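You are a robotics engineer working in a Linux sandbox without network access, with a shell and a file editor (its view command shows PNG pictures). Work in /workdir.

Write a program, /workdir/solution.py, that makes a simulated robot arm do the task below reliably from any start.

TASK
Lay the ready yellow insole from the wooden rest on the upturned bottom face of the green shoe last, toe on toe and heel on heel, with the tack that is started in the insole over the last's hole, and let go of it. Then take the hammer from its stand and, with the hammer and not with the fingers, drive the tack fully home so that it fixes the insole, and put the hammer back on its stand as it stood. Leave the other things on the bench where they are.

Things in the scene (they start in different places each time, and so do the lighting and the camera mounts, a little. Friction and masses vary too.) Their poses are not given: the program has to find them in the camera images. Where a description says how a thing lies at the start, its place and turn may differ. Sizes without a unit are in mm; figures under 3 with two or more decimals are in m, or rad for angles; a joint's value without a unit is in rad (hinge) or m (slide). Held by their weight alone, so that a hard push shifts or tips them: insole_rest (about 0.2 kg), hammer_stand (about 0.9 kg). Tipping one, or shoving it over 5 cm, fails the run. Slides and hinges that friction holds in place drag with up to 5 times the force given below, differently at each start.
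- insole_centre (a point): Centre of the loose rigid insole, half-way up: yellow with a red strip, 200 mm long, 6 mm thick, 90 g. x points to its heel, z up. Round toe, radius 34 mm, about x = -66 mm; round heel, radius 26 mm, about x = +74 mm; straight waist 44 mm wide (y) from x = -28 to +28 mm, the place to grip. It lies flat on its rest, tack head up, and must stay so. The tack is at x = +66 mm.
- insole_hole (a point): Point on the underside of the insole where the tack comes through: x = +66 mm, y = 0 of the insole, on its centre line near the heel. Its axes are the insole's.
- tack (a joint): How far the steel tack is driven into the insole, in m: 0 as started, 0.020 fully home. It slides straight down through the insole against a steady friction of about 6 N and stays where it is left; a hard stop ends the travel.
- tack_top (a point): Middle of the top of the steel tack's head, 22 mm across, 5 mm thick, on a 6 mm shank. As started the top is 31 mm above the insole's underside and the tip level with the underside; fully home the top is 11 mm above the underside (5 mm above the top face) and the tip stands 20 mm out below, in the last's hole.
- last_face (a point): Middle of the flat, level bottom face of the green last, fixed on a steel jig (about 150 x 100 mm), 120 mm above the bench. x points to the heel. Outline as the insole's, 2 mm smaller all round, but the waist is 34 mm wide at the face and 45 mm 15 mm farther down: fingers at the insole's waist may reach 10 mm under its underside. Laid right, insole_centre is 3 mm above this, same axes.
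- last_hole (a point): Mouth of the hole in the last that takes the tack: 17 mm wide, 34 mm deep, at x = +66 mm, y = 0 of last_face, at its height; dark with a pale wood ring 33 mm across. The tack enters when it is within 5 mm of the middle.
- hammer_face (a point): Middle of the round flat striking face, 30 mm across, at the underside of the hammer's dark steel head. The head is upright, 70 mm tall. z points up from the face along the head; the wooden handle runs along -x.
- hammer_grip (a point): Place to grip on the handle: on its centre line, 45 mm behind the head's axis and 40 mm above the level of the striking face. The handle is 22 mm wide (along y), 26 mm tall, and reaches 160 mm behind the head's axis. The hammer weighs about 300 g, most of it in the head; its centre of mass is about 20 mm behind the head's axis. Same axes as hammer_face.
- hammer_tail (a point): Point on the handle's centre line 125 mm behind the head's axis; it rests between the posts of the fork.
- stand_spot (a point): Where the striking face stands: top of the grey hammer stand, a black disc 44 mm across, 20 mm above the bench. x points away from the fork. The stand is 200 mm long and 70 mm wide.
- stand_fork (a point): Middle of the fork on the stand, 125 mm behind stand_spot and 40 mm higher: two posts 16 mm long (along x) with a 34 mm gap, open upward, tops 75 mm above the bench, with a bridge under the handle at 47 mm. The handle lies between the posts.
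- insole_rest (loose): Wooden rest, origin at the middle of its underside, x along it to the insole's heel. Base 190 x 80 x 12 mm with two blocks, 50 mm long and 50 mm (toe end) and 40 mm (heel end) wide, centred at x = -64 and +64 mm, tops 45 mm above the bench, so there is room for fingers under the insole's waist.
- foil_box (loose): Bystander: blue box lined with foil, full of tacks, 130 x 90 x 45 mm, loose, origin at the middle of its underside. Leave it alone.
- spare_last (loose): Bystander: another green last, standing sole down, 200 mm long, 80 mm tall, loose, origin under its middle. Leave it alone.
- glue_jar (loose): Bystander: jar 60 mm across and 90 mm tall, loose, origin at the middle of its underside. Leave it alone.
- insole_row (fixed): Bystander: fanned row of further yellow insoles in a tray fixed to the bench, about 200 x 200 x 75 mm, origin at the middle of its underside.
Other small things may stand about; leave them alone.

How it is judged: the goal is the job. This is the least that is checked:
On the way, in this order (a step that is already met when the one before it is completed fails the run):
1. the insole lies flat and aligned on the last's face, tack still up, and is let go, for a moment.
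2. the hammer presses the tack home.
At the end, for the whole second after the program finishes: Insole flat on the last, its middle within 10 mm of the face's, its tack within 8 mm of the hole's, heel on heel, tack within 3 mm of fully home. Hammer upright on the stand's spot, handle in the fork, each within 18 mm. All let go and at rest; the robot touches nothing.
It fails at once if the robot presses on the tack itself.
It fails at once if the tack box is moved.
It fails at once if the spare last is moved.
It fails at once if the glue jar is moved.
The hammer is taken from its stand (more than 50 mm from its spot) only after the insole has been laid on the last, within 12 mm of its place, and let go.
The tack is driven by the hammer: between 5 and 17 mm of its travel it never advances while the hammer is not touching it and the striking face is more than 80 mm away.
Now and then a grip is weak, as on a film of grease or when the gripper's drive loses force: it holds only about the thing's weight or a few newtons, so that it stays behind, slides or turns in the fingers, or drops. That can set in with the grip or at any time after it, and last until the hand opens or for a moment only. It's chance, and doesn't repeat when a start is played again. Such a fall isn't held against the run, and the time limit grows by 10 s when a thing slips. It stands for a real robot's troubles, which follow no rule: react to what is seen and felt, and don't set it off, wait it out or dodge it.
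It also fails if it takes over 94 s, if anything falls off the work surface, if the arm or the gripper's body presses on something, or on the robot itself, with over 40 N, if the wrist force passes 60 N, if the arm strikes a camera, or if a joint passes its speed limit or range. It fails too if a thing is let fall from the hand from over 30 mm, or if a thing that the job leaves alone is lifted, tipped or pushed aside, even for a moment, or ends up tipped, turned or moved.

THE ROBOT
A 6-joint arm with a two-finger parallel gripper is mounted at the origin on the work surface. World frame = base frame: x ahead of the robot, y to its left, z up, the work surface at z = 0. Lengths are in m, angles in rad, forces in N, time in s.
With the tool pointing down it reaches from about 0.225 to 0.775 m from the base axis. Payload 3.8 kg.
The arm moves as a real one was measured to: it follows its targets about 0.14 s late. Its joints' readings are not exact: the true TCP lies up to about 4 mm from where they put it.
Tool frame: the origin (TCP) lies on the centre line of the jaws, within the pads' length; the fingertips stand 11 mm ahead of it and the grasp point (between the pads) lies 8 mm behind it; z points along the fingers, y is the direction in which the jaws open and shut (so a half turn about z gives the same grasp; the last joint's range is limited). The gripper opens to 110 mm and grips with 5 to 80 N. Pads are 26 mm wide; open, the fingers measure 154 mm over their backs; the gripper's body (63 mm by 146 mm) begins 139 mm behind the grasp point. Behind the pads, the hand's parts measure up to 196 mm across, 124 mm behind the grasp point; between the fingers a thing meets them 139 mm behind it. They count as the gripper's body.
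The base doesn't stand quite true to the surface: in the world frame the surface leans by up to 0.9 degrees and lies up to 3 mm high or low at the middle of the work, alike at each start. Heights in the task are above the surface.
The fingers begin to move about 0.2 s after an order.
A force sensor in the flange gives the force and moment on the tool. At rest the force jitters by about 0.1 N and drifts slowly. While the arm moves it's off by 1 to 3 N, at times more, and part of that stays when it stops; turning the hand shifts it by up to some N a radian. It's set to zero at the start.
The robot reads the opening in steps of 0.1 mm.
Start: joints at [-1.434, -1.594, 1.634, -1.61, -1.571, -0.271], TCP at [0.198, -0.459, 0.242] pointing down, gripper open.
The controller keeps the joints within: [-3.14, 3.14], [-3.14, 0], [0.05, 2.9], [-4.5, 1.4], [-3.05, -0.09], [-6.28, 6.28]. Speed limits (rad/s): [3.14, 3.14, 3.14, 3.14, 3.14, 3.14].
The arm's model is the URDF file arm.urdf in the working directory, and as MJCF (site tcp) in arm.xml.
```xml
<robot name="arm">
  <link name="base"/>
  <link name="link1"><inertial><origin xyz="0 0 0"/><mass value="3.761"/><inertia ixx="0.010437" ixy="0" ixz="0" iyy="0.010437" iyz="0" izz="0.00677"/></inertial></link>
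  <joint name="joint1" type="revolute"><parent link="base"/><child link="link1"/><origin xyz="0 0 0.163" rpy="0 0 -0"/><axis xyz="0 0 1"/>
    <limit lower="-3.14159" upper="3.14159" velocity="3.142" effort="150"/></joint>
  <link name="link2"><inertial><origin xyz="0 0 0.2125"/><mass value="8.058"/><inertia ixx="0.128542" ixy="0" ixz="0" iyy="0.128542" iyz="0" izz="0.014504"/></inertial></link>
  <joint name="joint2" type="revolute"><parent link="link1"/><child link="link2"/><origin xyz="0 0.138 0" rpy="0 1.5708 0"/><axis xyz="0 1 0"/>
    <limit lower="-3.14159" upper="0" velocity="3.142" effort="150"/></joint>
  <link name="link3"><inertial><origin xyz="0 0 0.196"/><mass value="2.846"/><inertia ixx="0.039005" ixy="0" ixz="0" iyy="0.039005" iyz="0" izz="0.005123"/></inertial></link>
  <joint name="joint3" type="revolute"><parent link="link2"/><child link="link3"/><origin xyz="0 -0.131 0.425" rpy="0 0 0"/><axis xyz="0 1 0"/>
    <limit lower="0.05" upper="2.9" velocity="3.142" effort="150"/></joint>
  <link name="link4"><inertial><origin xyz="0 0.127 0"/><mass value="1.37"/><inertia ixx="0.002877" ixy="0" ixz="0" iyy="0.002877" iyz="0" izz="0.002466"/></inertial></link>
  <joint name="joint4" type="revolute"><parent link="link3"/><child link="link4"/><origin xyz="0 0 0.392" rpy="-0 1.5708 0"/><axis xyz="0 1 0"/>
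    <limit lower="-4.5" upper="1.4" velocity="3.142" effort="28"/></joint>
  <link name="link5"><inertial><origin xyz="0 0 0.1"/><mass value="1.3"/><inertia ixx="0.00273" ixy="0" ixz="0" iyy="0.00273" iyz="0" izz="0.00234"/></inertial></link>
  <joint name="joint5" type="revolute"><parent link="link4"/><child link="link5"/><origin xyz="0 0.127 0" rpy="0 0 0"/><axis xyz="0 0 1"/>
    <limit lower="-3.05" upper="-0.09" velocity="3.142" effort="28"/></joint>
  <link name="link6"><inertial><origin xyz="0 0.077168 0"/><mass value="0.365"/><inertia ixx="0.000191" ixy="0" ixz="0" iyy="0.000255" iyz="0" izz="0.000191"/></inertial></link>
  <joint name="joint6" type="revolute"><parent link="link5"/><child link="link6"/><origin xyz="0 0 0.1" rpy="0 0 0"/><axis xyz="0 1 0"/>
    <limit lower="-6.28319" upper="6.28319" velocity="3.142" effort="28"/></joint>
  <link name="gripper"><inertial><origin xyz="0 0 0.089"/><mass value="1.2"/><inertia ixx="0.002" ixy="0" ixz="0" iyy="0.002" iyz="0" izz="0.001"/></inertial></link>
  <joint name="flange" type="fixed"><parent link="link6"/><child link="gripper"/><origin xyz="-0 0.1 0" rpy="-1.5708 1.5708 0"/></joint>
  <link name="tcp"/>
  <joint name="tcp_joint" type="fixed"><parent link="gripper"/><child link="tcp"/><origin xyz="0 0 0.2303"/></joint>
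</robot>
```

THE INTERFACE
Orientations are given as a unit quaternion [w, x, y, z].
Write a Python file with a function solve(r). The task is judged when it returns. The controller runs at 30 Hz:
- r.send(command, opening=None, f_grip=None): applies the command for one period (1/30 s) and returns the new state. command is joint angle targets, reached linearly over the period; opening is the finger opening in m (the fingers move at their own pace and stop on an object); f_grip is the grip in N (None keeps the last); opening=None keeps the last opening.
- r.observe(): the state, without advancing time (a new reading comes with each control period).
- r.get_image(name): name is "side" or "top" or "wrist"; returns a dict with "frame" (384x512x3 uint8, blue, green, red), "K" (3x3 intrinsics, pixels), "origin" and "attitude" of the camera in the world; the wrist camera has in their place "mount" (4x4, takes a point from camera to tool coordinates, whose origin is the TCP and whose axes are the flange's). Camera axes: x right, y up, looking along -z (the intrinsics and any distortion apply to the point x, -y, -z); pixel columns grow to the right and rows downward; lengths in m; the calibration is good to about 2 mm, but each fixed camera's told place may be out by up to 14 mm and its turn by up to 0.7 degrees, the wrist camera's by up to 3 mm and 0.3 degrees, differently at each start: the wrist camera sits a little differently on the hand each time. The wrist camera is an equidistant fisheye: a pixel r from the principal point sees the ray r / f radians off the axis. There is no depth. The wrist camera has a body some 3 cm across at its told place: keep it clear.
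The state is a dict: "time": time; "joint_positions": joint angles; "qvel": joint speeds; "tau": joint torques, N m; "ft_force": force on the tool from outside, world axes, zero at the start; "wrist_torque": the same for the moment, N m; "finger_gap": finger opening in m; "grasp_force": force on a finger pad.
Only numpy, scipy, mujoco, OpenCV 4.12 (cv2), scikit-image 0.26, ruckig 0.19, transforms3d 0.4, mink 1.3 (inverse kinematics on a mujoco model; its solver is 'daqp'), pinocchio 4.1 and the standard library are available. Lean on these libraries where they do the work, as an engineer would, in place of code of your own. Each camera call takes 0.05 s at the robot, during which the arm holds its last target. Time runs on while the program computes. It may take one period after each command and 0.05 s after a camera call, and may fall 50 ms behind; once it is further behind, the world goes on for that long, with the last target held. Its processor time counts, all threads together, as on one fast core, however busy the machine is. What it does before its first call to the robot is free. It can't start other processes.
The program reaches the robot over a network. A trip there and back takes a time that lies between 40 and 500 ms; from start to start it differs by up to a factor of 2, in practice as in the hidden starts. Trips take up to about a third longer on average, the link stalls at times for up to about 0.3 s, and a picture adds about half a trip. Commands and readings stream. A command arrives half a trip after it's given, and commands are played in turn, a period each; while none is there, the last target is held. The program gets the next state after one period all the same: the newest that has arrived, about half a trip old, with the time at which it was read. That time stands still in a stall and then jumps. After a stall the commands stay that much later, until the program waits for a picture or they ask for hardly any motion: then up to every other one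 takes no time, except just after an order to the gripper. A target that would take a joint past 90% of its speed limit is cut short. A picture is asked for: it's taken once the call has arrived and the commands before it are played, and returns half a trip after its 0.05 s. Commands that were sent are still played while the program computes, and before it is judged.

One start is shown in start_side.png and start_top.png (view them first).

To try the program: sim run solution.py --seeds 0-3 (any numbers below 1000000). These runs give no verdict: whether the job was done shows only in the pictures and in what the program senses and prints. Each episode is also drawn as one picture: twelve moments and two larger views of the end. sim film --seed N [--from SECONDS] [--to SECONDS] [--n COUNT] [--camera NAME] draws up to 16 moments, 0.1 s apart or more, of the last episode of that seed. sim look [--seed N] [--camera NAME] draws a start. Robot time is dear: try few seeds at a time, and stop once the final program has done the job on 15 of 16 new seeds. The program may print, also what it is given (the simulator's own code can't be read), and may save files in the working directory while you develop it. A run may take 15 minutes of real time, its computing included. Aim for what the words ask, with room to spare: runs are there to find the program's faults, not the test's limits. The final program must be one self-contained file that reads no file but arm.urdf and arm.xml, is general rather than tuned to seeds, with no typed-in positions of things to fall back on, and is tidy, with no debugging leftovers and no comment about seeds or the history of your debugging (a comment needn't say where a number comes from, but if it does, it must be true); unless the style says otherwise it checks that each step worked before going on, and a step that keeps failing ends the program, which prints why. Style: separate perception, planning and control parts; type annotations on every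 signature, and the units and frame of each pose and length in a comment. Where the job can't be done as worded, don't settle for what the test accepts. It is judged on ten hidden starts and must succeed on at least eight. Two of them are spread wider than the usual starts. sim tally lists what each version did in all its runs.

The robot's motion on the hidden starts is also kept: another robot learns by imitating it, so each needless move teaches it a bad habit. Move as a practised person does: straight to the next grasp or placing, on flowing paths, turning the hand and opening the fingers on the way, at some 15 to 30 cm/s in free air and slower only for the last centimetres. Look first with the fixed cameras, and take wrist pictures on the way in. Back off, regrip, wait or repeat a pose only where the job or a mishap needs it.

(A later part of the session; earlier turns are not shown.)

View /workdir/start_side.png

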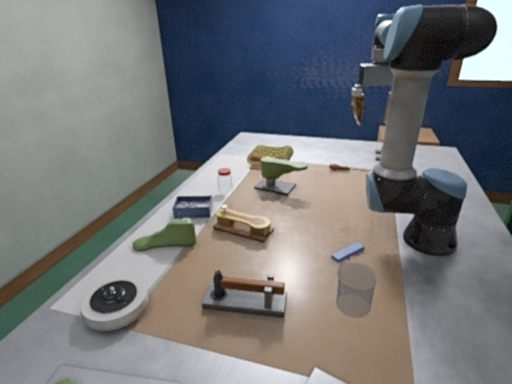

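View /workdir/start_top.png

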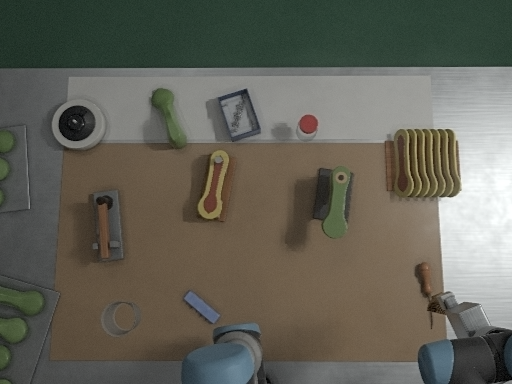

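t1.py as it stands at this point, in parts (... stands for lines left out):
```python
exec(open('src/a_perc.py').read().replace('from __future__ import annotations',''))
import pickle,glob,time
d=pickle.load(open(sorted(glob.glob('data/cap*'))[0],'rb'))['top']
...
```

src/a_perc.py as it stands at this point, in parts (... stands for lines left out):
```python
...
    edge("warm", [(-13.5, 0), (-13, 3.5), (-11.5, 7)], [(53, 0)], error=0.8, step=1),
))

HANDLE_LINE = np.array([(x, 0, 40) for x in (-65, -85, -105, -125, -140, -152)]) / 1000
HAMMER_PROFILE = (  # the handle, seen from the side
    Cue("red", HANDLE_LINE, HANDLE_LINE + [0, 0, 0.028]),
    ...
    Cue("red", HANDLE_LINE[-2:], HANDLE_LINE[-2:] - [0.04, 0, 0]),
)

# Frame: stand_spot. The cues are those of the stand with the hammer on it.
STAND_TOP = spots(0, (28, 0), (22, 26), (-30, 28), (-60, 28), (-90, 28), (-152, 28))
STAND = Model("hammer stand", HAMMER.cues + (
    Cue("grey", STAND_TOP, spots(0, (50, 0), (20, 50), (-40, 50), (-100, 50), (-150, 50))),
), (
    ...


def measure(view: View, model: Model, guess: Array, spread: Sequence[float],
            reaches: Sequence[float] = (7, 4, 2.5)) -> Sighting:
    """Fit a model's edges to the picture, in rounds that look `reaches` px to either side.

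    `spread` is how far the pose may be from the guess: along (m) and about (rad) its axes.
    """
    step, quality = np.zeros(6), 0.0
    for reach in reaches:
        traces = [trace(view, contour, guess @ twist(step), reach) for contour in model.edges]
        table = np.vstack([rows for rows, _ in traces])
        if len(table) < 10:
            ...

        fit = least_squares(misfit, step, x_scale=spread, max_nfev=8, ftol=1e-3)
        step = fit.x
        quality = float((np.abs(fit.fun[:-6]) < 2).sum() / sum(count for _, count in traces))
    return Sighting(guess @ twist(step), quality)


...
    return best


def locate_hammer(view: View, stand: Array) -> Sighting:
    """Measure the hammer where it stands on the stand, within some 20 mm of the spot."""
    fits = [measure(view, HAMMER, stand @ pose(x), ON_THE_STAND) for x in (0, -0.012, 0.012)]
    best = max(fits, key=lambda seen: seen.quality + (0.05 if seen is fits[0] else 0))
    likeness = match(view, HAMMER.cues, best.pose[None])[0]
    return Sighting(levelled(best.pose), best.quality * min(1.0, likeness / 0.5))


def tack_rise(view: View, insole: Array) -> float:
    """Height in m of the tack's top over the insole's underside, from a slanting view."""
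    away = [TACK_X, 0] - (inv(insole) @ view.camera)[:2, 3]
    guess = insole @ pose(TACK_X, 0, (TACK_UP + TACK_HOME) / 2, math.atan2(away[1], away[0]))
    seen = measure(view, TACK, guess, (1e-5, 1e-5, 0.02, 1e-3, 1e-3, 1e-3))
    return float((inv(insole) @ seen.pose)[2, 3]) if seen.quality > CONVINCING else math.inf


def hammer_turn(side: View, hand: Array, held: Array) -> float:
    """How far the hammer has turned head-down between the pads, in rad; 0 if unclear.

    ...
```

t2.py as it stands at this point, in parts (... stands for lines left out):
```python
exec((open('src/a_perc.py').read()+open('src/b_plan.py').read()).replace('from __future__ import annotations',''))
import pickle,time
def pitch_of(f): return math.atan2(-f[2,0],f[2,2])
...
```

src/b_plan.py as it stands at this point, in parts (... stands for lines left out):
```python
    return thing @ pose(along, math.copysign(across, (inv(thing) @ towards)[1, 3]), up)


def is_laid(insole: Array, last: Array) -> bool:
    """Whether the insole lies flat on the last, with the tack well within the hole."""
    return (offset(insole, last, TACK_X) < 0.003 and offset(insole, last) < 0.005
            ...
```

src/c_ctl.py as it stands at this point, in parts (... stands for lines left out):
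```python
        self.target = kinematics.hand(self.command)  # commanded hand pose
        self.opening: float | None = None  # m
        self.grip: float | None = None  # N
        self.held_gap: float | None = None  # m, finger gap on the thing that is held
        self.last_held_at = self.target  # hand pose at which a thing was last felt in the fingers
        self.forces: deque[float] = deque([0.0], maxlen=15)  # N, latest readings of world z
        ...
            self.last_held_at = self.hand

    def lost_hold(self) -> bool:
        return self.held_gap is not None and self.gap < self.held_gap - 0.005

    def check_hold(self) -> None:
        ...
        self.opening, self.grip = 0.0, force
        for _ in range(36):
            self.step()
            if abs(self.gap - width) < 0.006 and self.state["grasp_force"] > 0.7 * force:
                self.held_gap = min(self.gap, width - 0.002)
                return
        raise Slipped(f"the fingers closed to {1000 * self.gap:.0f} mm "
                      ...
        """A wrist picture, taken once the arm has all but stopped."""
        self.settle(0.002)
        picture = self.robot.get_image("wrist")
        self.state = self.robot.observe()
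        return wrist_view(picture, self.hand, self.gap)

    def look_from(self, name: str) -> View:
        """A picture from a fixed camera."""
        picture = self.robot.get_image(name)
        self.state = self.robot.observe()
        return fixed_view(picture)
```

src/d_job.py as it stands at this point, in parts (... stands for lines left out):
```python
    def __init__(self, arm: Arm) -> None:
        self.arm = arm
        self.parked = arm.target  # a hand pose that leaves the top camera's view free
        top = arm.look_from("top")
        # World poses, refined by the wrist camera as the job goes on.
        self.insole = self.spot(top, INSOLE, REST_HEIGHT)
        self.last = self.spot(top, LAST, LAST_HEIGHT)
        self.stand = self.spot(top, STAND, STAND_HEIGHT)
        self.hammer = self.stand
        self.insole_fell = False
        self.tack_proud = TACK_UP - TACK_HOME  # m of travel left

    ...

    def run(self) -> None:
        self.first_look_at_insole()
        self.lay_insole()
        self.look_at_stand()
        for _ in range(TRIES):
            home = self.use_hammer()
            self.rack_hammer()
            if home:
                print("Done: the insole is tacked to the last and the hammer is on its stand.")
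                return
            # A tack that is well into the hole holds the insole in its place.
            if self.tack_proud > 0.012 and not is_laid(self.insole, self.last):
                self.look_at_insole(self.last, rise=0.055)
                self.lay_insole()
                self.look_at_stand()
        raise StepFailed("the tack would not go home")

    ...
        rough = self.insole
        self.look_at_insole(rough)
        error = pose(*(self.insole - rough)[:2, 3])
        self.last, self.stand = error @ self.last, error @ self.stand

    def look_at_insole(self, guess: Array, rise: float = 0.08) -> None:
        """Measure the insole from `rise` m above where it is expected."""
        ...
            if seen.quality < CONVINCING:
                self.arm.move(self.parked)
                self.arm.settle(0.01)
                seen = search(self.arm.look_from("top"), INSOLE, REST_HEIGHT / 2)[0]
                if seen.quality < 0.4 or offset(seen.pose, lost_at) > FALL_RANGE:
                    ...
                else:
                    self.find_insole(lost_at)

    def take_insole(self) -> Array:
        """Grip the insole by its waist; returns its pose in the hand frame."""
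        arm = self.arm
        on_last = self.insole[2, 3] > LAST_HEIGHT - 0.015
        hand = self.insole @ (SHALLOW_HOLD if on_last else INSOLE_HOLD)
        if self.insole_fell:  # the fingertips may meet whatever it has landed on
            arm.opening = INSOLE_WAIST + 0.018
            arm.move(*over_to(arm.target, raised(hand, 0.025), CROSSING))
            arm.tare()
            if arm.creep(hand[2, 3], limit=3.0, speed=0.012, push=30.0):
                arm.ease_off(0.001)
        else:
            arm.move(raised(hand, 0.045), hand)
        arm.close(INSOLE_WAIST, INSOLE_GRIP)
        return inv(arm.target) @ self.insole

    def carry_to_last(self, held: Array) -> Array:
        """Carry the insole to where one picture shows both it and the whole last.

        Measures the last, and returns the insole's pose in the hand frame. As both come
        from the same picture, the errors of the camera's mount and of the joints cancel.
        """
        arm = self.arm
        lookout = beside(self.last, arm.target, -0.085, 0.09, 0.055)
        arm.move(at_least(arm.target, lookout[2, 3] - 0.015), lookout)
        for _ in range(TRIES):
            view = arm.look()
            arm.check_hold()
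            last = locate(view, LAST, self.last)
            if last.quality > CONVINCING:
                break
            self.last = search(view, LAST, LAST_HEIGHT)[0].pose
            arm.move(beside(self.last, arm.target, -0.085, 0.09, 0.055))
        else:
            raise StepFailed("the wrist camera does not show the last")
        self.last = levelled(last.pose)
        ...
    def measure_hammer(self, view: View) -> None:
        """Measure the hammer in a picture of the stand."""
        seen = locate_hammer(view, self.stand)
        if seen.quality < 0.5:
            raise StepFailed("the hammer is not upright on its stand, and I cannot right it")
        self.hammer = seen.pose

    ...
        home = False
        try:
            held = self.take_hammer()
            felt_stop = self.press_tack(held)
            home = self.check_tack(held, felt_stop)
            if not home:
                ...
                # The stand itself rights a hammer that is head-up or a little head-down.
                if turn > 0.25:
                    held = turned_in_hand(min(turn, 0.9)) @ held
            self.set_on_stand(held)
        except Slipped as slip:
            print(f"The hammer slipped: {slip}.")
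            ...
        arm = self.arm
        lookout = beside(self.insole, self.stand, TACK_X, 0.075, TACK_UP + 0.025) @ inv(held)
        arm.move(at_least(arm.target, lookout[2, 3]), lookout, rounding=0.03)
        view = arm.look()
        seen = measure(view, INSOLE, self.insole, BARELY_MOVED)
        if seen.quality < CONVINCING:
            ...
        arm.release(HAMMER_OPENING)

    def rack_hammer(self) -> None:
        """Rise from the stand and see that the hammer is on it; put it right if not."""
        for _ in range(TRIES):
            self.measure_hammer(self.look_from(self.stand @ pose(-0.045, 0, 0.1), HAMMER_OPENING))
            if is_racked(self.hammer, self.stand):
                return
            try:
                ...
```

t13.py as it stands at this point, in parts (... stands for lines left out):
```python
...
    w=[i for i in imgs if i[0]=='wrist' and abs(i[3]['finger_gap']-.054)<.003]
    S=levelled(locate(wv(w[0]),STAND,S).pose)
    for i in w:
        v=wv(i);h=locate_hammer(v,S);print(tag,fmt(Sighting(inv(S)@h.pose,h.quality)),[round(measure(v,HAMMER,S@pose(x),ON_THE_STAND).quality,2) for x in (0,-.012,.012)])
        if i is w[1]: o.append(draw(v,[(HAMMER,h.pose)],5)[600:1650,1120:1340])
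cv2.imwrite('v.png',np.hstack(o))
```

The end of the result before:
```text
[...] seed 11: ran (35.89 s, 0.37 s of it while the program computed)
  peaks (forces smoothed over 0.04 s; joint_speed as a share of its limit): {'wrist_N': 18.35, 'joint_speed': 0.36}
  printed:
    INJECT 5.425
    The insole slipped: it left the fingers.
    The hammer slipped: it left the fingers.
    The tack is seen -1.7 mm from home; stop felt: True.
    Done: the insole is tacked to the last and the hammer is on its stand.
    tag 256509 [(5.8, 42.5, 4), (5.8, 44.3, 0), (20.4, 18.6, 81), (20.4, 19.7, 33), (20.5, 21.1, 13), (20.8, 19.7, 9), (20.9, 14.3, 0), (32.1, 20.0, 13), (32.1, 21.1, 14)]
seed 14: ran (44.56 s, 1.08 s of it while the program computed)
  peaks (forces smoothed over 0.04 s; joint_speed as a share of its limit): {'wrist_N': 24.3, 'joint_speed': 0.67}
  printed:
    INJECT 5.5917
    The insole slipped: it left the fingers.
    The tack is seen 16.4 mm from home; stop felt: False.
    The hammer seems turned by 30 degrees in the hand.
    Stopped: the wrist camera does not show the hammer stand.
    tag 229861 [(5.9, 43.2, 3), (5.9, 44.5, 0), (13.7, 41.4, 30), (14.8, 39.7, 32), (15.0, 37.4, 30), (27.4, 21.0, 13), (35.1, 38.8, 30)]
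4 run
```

```bash
cd /workdir; python -c "
exec(open('an.py').read());sheet(204575,'v.png');sheet(229861,'v2.png');plot(229861,10,45,'v3.png');dump(204575,10,12,2)"; ls -t pics/film*|head -4
```

View /workdir/v.png

View /workdir/v2.png

View /workdir/v3.png

```text
10.17 cmd 189.94 z 190.00 [ 0.2 -2.9  0.2] [ 0.06 -0.   -0.08] gap 90.0 gf 0.0 0.062
10.23 cmd 189.54 z 190.00 [ 0.4 -2.7  0.4] [ 0.07  0.   -0.08] gap 90.0 gf 0.0 0.062
10.30 cmd 188.44 z 189.94 [-0.1 -2.4  0.5] [ 0.08  0.04 -0.08] gap 90.0 gf 0.0 0.062
10.38 cmd 186.08 z 189.65 [ 0.  -2.2  0.1] [ 0.08  0.07 -0.07] gap 86.9 gf 0.0 0.062
10.44 cmd 181.30 z 188.91 [-0.6 -2.4 -0.2] [ 0.1   0.13 -0.06] gap 70.2 gf 0.0 0.062
10.51 cmd 172.73 z 187.31 [-0.8 -2.7  0.4] [ 0.11  0.13 -0.08] gap 64.0 gf 0.0 0.062
10.57 cmd 159.54 z 184.41 [-0.2 -2.5  0.2] [ 0.1   0.1  -0.08] gap 62.6 gf 0.0 0.062
10.63 cmd 142.80 z 178.47 [-0.1 -2.6  1.3] [ 0.07  0.03 -0.07] gap 62.1 gf 0.0 0.062
10.70 cmd 124.48 z 168.65 [ 0.2 -2.3  1.4] [ 0.03 -0.08 -0.06] gap 62.0 gf 0.0 0.062
10.77 cmd 105.85 z 155.00 [ 0.6 -3.9  2.4] [ 0.01 -0.14 -0.08] gap 62.0 gf 0.0 0.062
10.83 cmd 87.61 z 138.67 [-0.  -3.2 -0.1] [-0.   -0.13 -0.07] gap 62.0 gf 0.0 0.062
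10.91 cmd 70.88 z 118.60 [ 0.8 -2.1  0.2] [ 0.01 -0.09 -0.07] gap 62.0 gf 0.0 0.062
10.97 cmd 56.82 z 100.45 [ 1.  -1.5 -0.7] [ 0.04 -0.05 -0.08] gap 62.0 gf 0.0 0.062
11.03 cmd 45.86 z 85.30 [-1.  -1.4  0.8] [ 0.62  0.26 -0.18] gap 62.0 gf 2.1 0.062
11.10 cmd 38.00 z 69.66 [-7.3 21.6  0.9] [ 4.73  1.47 -0.1 ] gap 61.9 gf 0.4 0.062
pics/film_31_14.png
pics/film_31_11.png
pics/film_31_10.png
pics/film_31_9.png
```

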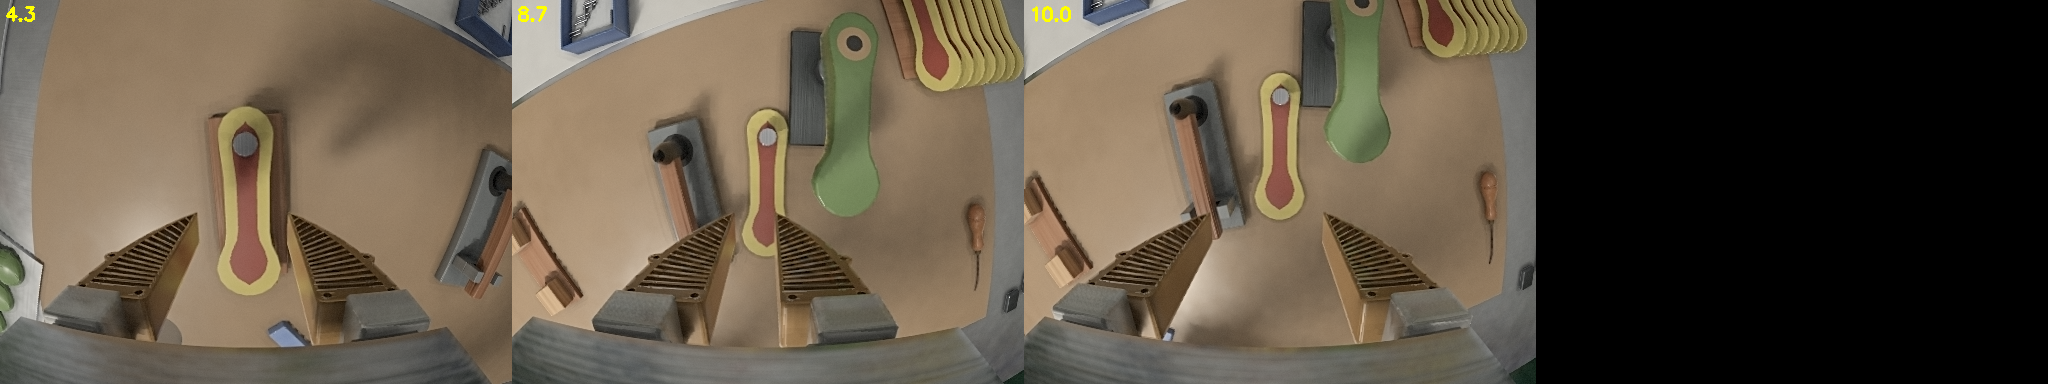

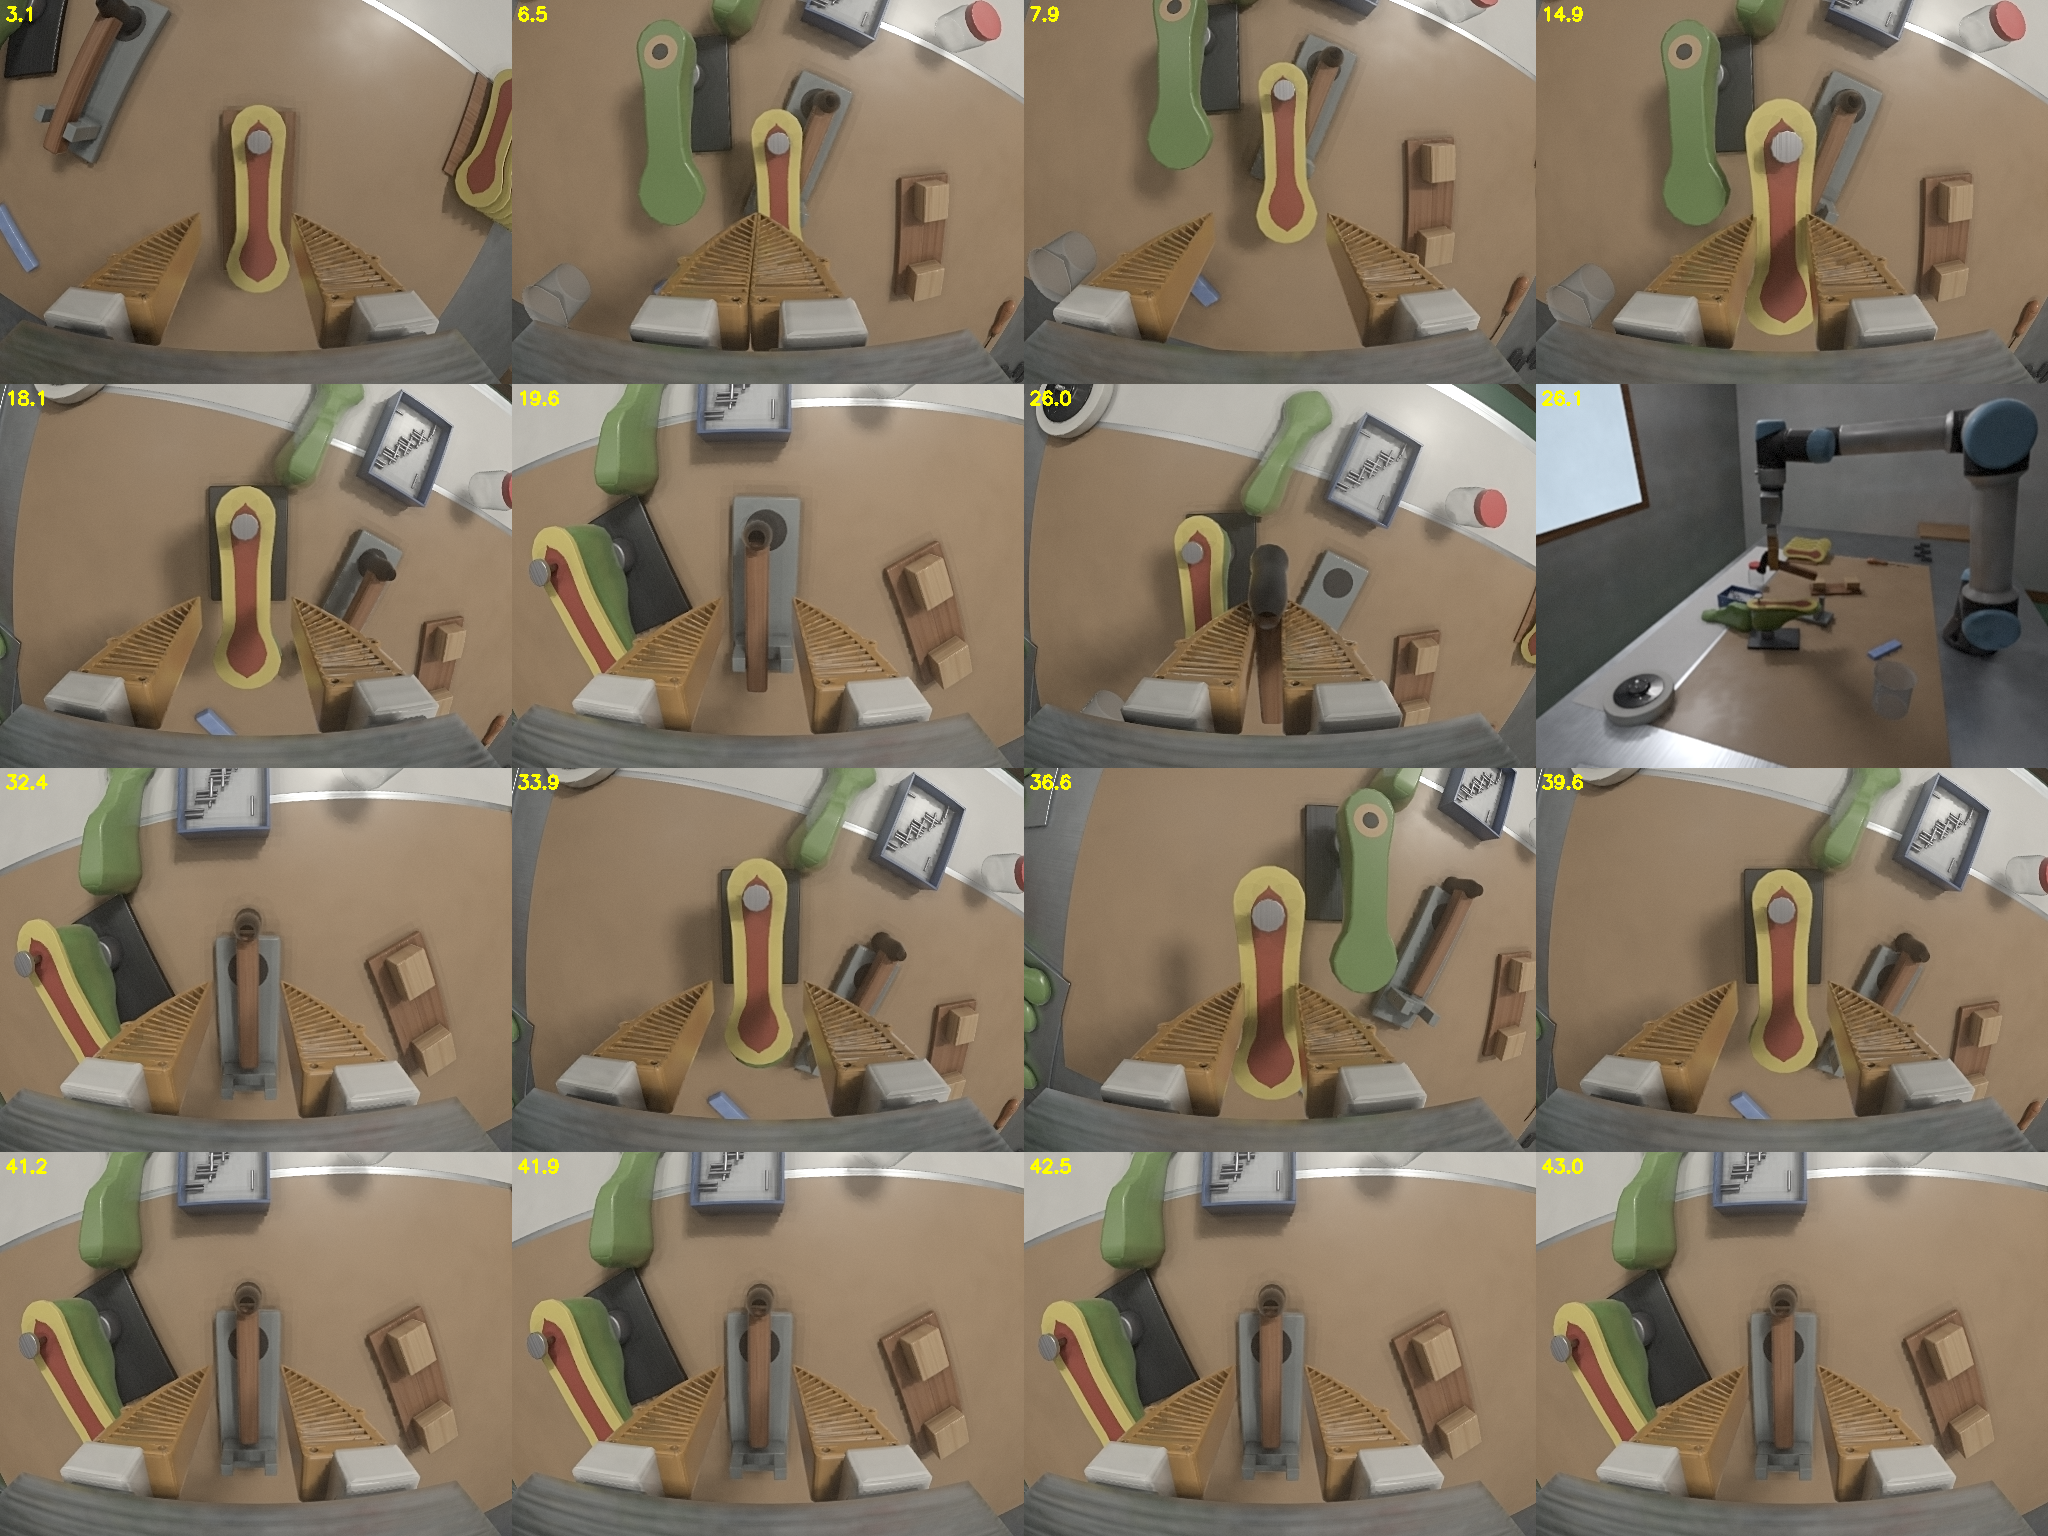

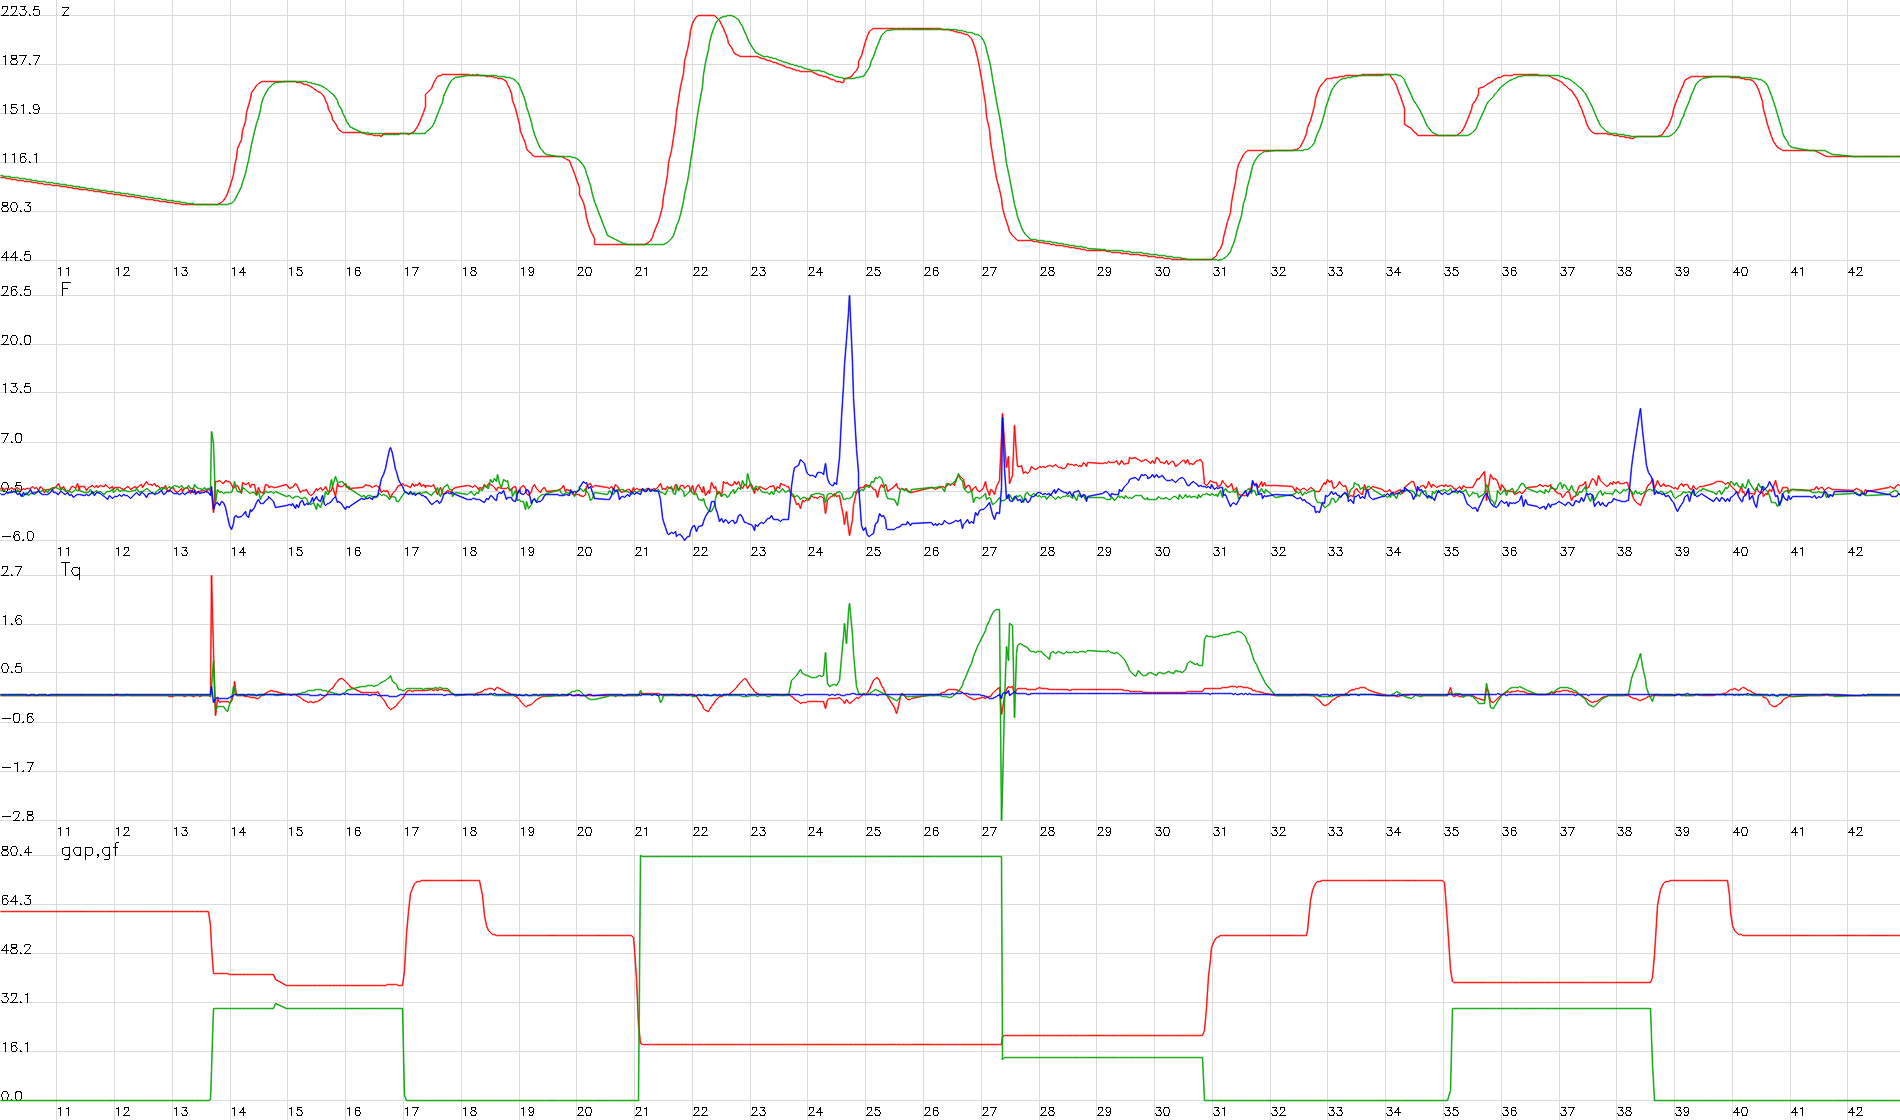

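```bash
cd /workdir; python - <<'E'
p='src/a_perc.py';s=open(p).read()
a=s.index('HANDLE_LINE =');b=s.index('# Frame: stand_spot');s=s[:a]+s[b:]
s=s.replace("))\n\n\n# Frame: stand_spot","))\n\n# Frame: stand_spot")
a=s.index('def hammer_turn');s=s[:a].rstrip()+"\n\n"
s=s.replace('''        quality = float((np.abs(fit.fun[:-6]) < 2).sum() / sum(count for _, count in traces))
    return Sighting(guess @ twist(step), quality)''','''    fitting = np.split(np.abs(fit.fun[:-6]) < 2, np.cumsum([len(rows) for rows, _ in traces])[:-1])
    hits, counts = np.array([f.sum() for f in fitting]), np.array([n for _, n in traces])
    quality = np.mean(hits / np.maximum(counts, 1)) if by_edge else hits.sum() / counts.sum()
    return Sighting(guess @ twist(step), float(quality))''')
s=s.replace("reaches: Sequence[float] = (7, 4, 2.5)) -> Sighting:","reaches: Sequence[float] = (7, 4, 2.5), by_edge: bool = False) -> Sighting:")
s=s.replace('''its axes.
    """
    step, quality = np.zeros(6), 0.0''','''its axes.
    The quality is the share of edge points that fit; `by_edge` weighs all edges alike.
    """
    step = np.zeros(6)''')
a=s.index('def locate_hammer');b=s.index('def tack_rise')
s=s[:a]+'''def locate_hammer(view: View, stand: Array) -> Sighting:
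    """Measure the hammer where it stands on the stand, on the spot or shifted along it."""
    best = Sighting(stand, 0.0)
    for x in (0, -0.012, 0.012, -0.024, 0.024, -0.036):
        seen = measure(view, HAMMER, stand @ pose(x), ON_THE_STAND, by_edge=True)
        quality = seen.quality * min(1.0, match(view, HAMMER.cues, seen.pose[None])[0] / 0.5)
        if quality > best.quality + 0.05:
            best = Sighting(levelled(seen.pose), quality)
        if best.quality > 0.85:
            break
    return best


'''+s[b:]
open(p,'w').write(s)

p='src/b_plan.py';s=open(p).read()
s=s.replace('''def is_laid''','''def block(frame: Array, x: tuple[float, float], half_width: float, top: float) -> Array:
    """World points (n, 3) in m on a box's top and down its sides; sizes in mm in `frame`."""
    grid = np.meshgrid(np.linspace(*x, 21), np.linspace(-half_width, half_width, 7),
                       [top, top - 20])
    return apply(frame, np.stack(grid, -1).reshape(-1, 3) / 1000)


def clearance(hand: Array, opening: float, obstacles: Array) -> float:
    """Least distance in m from obstacle points (n, 3) to a hand that comes straight down."""
    points = np.vstack([apply(inv(raised(hand, z)), obstacles) for z in np.arange(0, 0.13, 0.01)])
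    heights = [-0.011, 0.070, 0.075, 0.125, 0.131]  # m over the TCP: fingers, carriers, body
    depth = np.interp(points[:, 2], heights, [0.013, 0.015, 0.025, 0.025, 0.032])
    width = opening / 2 + np.interp(points[:, 2], heights, [0.004, 0.025, 0.043, 0.043, 0.043])
    return float(np.max([np.abs(points[:, 0]) - depth, np.abs(points[:, 1]) - width,
                         heights[0] - points[:, 2]], axis=0).min())


def clear_hold(insole: Array, opening: float, obstacles: Array) -> Array:
    """A hand pose on the insole's waist that keeps off obstacles, leaning back if it must."""
    for lean in (0.0, 0.3, 0.55):  # rad
        height = 0.011 * math.cos(lean) + 0.013 * math.sin(lean) - 0.004  # m, tips 4 mm under
        for x in (0.0, -0.014, 0.014):
            hand = insole @ twist((x, 0, height, 0, -lean, 0))
            if clearance(hand, opening, obstacles) > 0.003:
                return hand
    raise StepFailed("the insole fell where the hand has no room to take it")


def is_laid''')
open(p,'w').write(s)

p='src/c_ctl.py';s=open(p).read()
s=s.replace("self.held_gap: float | None = None  # m, finger gap on the thing that is held","self.held_width: float | None = None  # m, of the thing that is held")
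s=s.replace("self.gap < self.held_gap - 0.005","self.gap < 0.7 * self.held_width")
s=s.replace('''            if abs(self.gap - width) < 0.006 and self.state["grasp_force"] > 0.7 * force:
                self.held_gap = min(self.gap, width - 0.002)''','''            if 0.7 * width < self.gap < width + 0.006 and self.state["grasp_force"] > 0.7 * force:
                self.held_width = width''').replace("held_gap","held_width")
a=s.index("    def look_from(")
s=s[:a]+'''    def look_from_top(self) -> View:
        """A picture from the camera over the bench."""
        picture = self.robot.get_image("top")
        self.state = self.robot.observe()
        return fixed_view(picture)
'''
s=s.replace('''        self.state = self.robot.observe()
        return wrist_view''','''        self.state = self.robot.observe()
        self.check_hold()
        return wrist_view''')
open(p,'w').write(s)

p='src/d_job.py';s=open(p).read()
s=s.replace('look_from("top")','look_from_top()')
s=s.replace('''            view = arm.look()
            arm.check_hold()
''','''            view = arm.look()
''')
a=s.index("            felt_stop = self.press_tack(held)");b=s.index("            self.set_on_stand(held)")
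s=s[:a]+"            home = self.check_tack(held, self.press_tack(held))\n"+s[b:]
s=s.replace('''        self.hammer = self.stand
''','''        self.hammer, self.rest = self.stand, self.insole  # the rest's pose is that of its top
''')
s=s.replace('''        self.last, self.stand = error @ self.last, error @ self.stand
''','''        self.last, self.stand, self.rest = error @ self.last, error @ self.stand, self.insole
''')
a=s.index("        on_last = self.insole[2, 3]");b=s.index("        arm.close(INSOLE_WAIST")
s=s[:a]+'''        if self.insole_fell:
            arm.opening = INSOLE_WAIST + 0.014
            hand = clear_hold(self.insole, arm.opening, self.obstacles())
            arm.move(*over_to(arm.target, raised(hand, 0.022), CROSSING))
            arm.tare()
            # The fingertips may meet whatever it has landed on.
            if arm.creep(hand[2, 3], limit=3.0, speed=0.012, push=30.0):
                arm.ease_off(0.001)
        else:
            on_last = self.insole[2, 3] > LAST_HEIGHT - 0.015
            hand = self.insole @ (SHALLOW_HOLD if on_last else INSOLE_HOLD)
            arm.move(raised(hand, 0.045), hand)
'''+s[b:]
s=s.replace('''    def take_insole(''','''    def obstacles(self) -> Array:
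        """World points (n, 3) in m on the known things that stand higher than the insole."""
        points = np.vstack([
            block(self.last, (-98, -35), 34, 0), block(self.last, (-35, 100), 27, 0),
            block(self.stand, (-165, 35), 35, 0), block(self.stand, (-160, 15), 13, 58),
            block(self.stand, (-133, -117), 31, 55),
            block(self.rest, (-89, -39), 25, 0), block(self.rest, (39, 89), 20, 0)])
        return points[apply(inv(self.insole), points)[:, 2] > 0.008]

    def take_insole(''')
s=s.replace('''        lookout = beside(self.last, arm.target, -0.085, 0.09, 0.055)
        arm.move(at_least(arm.target, lookout[2, 3] - 0.015), lookout)
        for _ in range(TRIES):
''','''        for _ in range(TRIES):
            lookout = beside(self.last, arm.target, -0.085, 0.09, 0.05) @ inv(held)
            arm.move(at_least(arm.target, lookout[2, 3] - 0.015), lookout)
''').replace('''            arm.move(beside(self.last, arm.target, -0.085, 0.09, 0.055))
''','')
s=s.replace('''                self.lay_insole()
                self.look_at_stand()
''','''                self.lay_insole()
                self.rack_hammer()
''')
s=s.replace('''        """Rise from the stand and see that the hammer is on it; put it right if not."""
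        for _ in range(TRIES):
            self.measure_hammer(self.look_from(self.stand @ pose(-0.045, 0, 0.1), HAMMER_OPENING))
''','''        """See from above that the hammer is in its place on the stand; put it right if not."""
        for _ in range(TRIES):
            view = self.look_from(self.stand @ pose(-0.045, 0, 0.1), HAMMER_OPENING)
            seen = measure(view, STAND, self.stand, ON_THE_STAND)
            if seen.quality > CONVINCING:
                self.stand = levelled(seen.pose)
            self.measure_hammer(view)
''').replace("ON_THE_STAND","SAME_HEIGHT")
s=s.replace("if seen.quality < 0.5:\n            raise StepFailed(\"the hammer is not upright on its stand, and I cannot right it\")","if seen.quality < 0.55:\n            raise StepFailed(\"the hammer is not upright on its stand and cannot be taken\")")
open(p,'w').write(s)
p='src/a_perc.py';s=open(p).read().replace("ON_THE_STAND","SAME_HEIGHT");open(p,'w').write(s)
p='src/b_plan.py';s=open(p).read().replace("heights[0] - points[:, 2]], axis=0).min())","heights[0] - points[:, 2]], axis=0).min(initial=1.0))");open(p,'w').write(s)
E
cat > t13.py <<'E'
exec(open('an.py').read())
import glob
for f in sorted(glob.glob('data/run_*')):
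    tag=int(f[9:-4]);log,imgs=load(tag);top=fixed_view(imgs[0][1]);S=search(top,STAND,.02)[0].pose
    w=[i for i in imgs if i[0]=='wrist' and abs(i[3]['finger_gap']-.054)<.003]
    if not w: continue
    s=locate(wv(w[0]),STAND,S);S=levelled(s.pose);o=f'{tag} S{s.quality:.2f}'
    for i in w:
        v=wv(i);h=locate_hammer(v,S);o+=f' | {h.quality:.2f} {np.round((inv(S)@h.pose)[:2,3]*1e3).astype(int)}'
    print(o)
E
python t13.py
```

```text
104575 S0.91 | 0.80 [ 4 -3] | 0.97 [-1  2]
129861 S1.00 | 0.64 [ 4 -1] | 0.00 [0 0] | 0.00 [0 0]
147849 S0.98 | 1.00 [1 0] | 0.92 [5 0]
15413 S1.00 | 1.00 [ 2 -2] | 0.67 [ 4 -2]
156509 S0.99 | 0.95 [2 0] | 0.95 [-1 -2]
172205 S1.00 | 0.98 [-1  1] | 0.90 [-1 -1] | 0.91 [ 4 -1] | 0.97 [ 0 -3]
184628 S0.96 | 0.98 [0 0] | 0.93 [-1 -1]
229861 S0.96 | 0.63 [0 7] | 0.47 [ 5 -1] | 0.48 [5 0] | 0.47 [ 5 -1] | 0.41 [1 0] | 0.41 [1 0]
256509 S0.99 | 0.99 [2 1] | 0.98 [ 2 -1] | 0.95 [ 0 -3]
29139 S0.98 | 0.90 [1 1] | 0.92 [ 0 -1] | 0.97 [-14  -1] | 0.87 [ 0 -1] | 0.99 [-14  -1]
29861 S1.00 | 0.62 [ 4 -1] | 0.77 [ 0 -1]
32602 S0.99 | 0.97 [-1 -1] | 0.98 [-2 -3]
35768 S0.96 | 0.91 [3 0] | 0.97 [0 0] | 0.94 [1 0] | 0.97 [1 0] | 0.97 [2 0] | 0.94 [0 0]
384628 S0.97 | 0.90 [1 0] | 0.93 [ 0 -1]
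4575 S0.93 | 1.00 [ 3 -2] | 0.95 [-1  2]
47849 S0.97 | 1.00 [1 0] | 0.98 [-2  0] | 0.99 [-2  0] | 0.94 [1 0]
56509 S0.99 | 0.97 [2 0] | 0.95 [-1 -2]
72205 S1.00 | 0.98 [-1  1] | 0.97 [ 1 -3]
73426 S0.99 | 0.97 [ 3 -1] | 0.98 [ 4 -1]
77990 S0.94 | 0.89 [-1  0] | 0.89 [-2 -1]
83483 S0.99 | 0.97 [ 4 -1] | 0.97 [ 5 -1]
84628 S0.96 | 0.95 [0 0] | 0.94 [-1 -1]
88453 S0.94 | 0.98 [ 0 -1] | 0.77 [1 1]
94381 S0.99 | 0.92 [ 2 -1] | 0.99 [ 2 -2]
```

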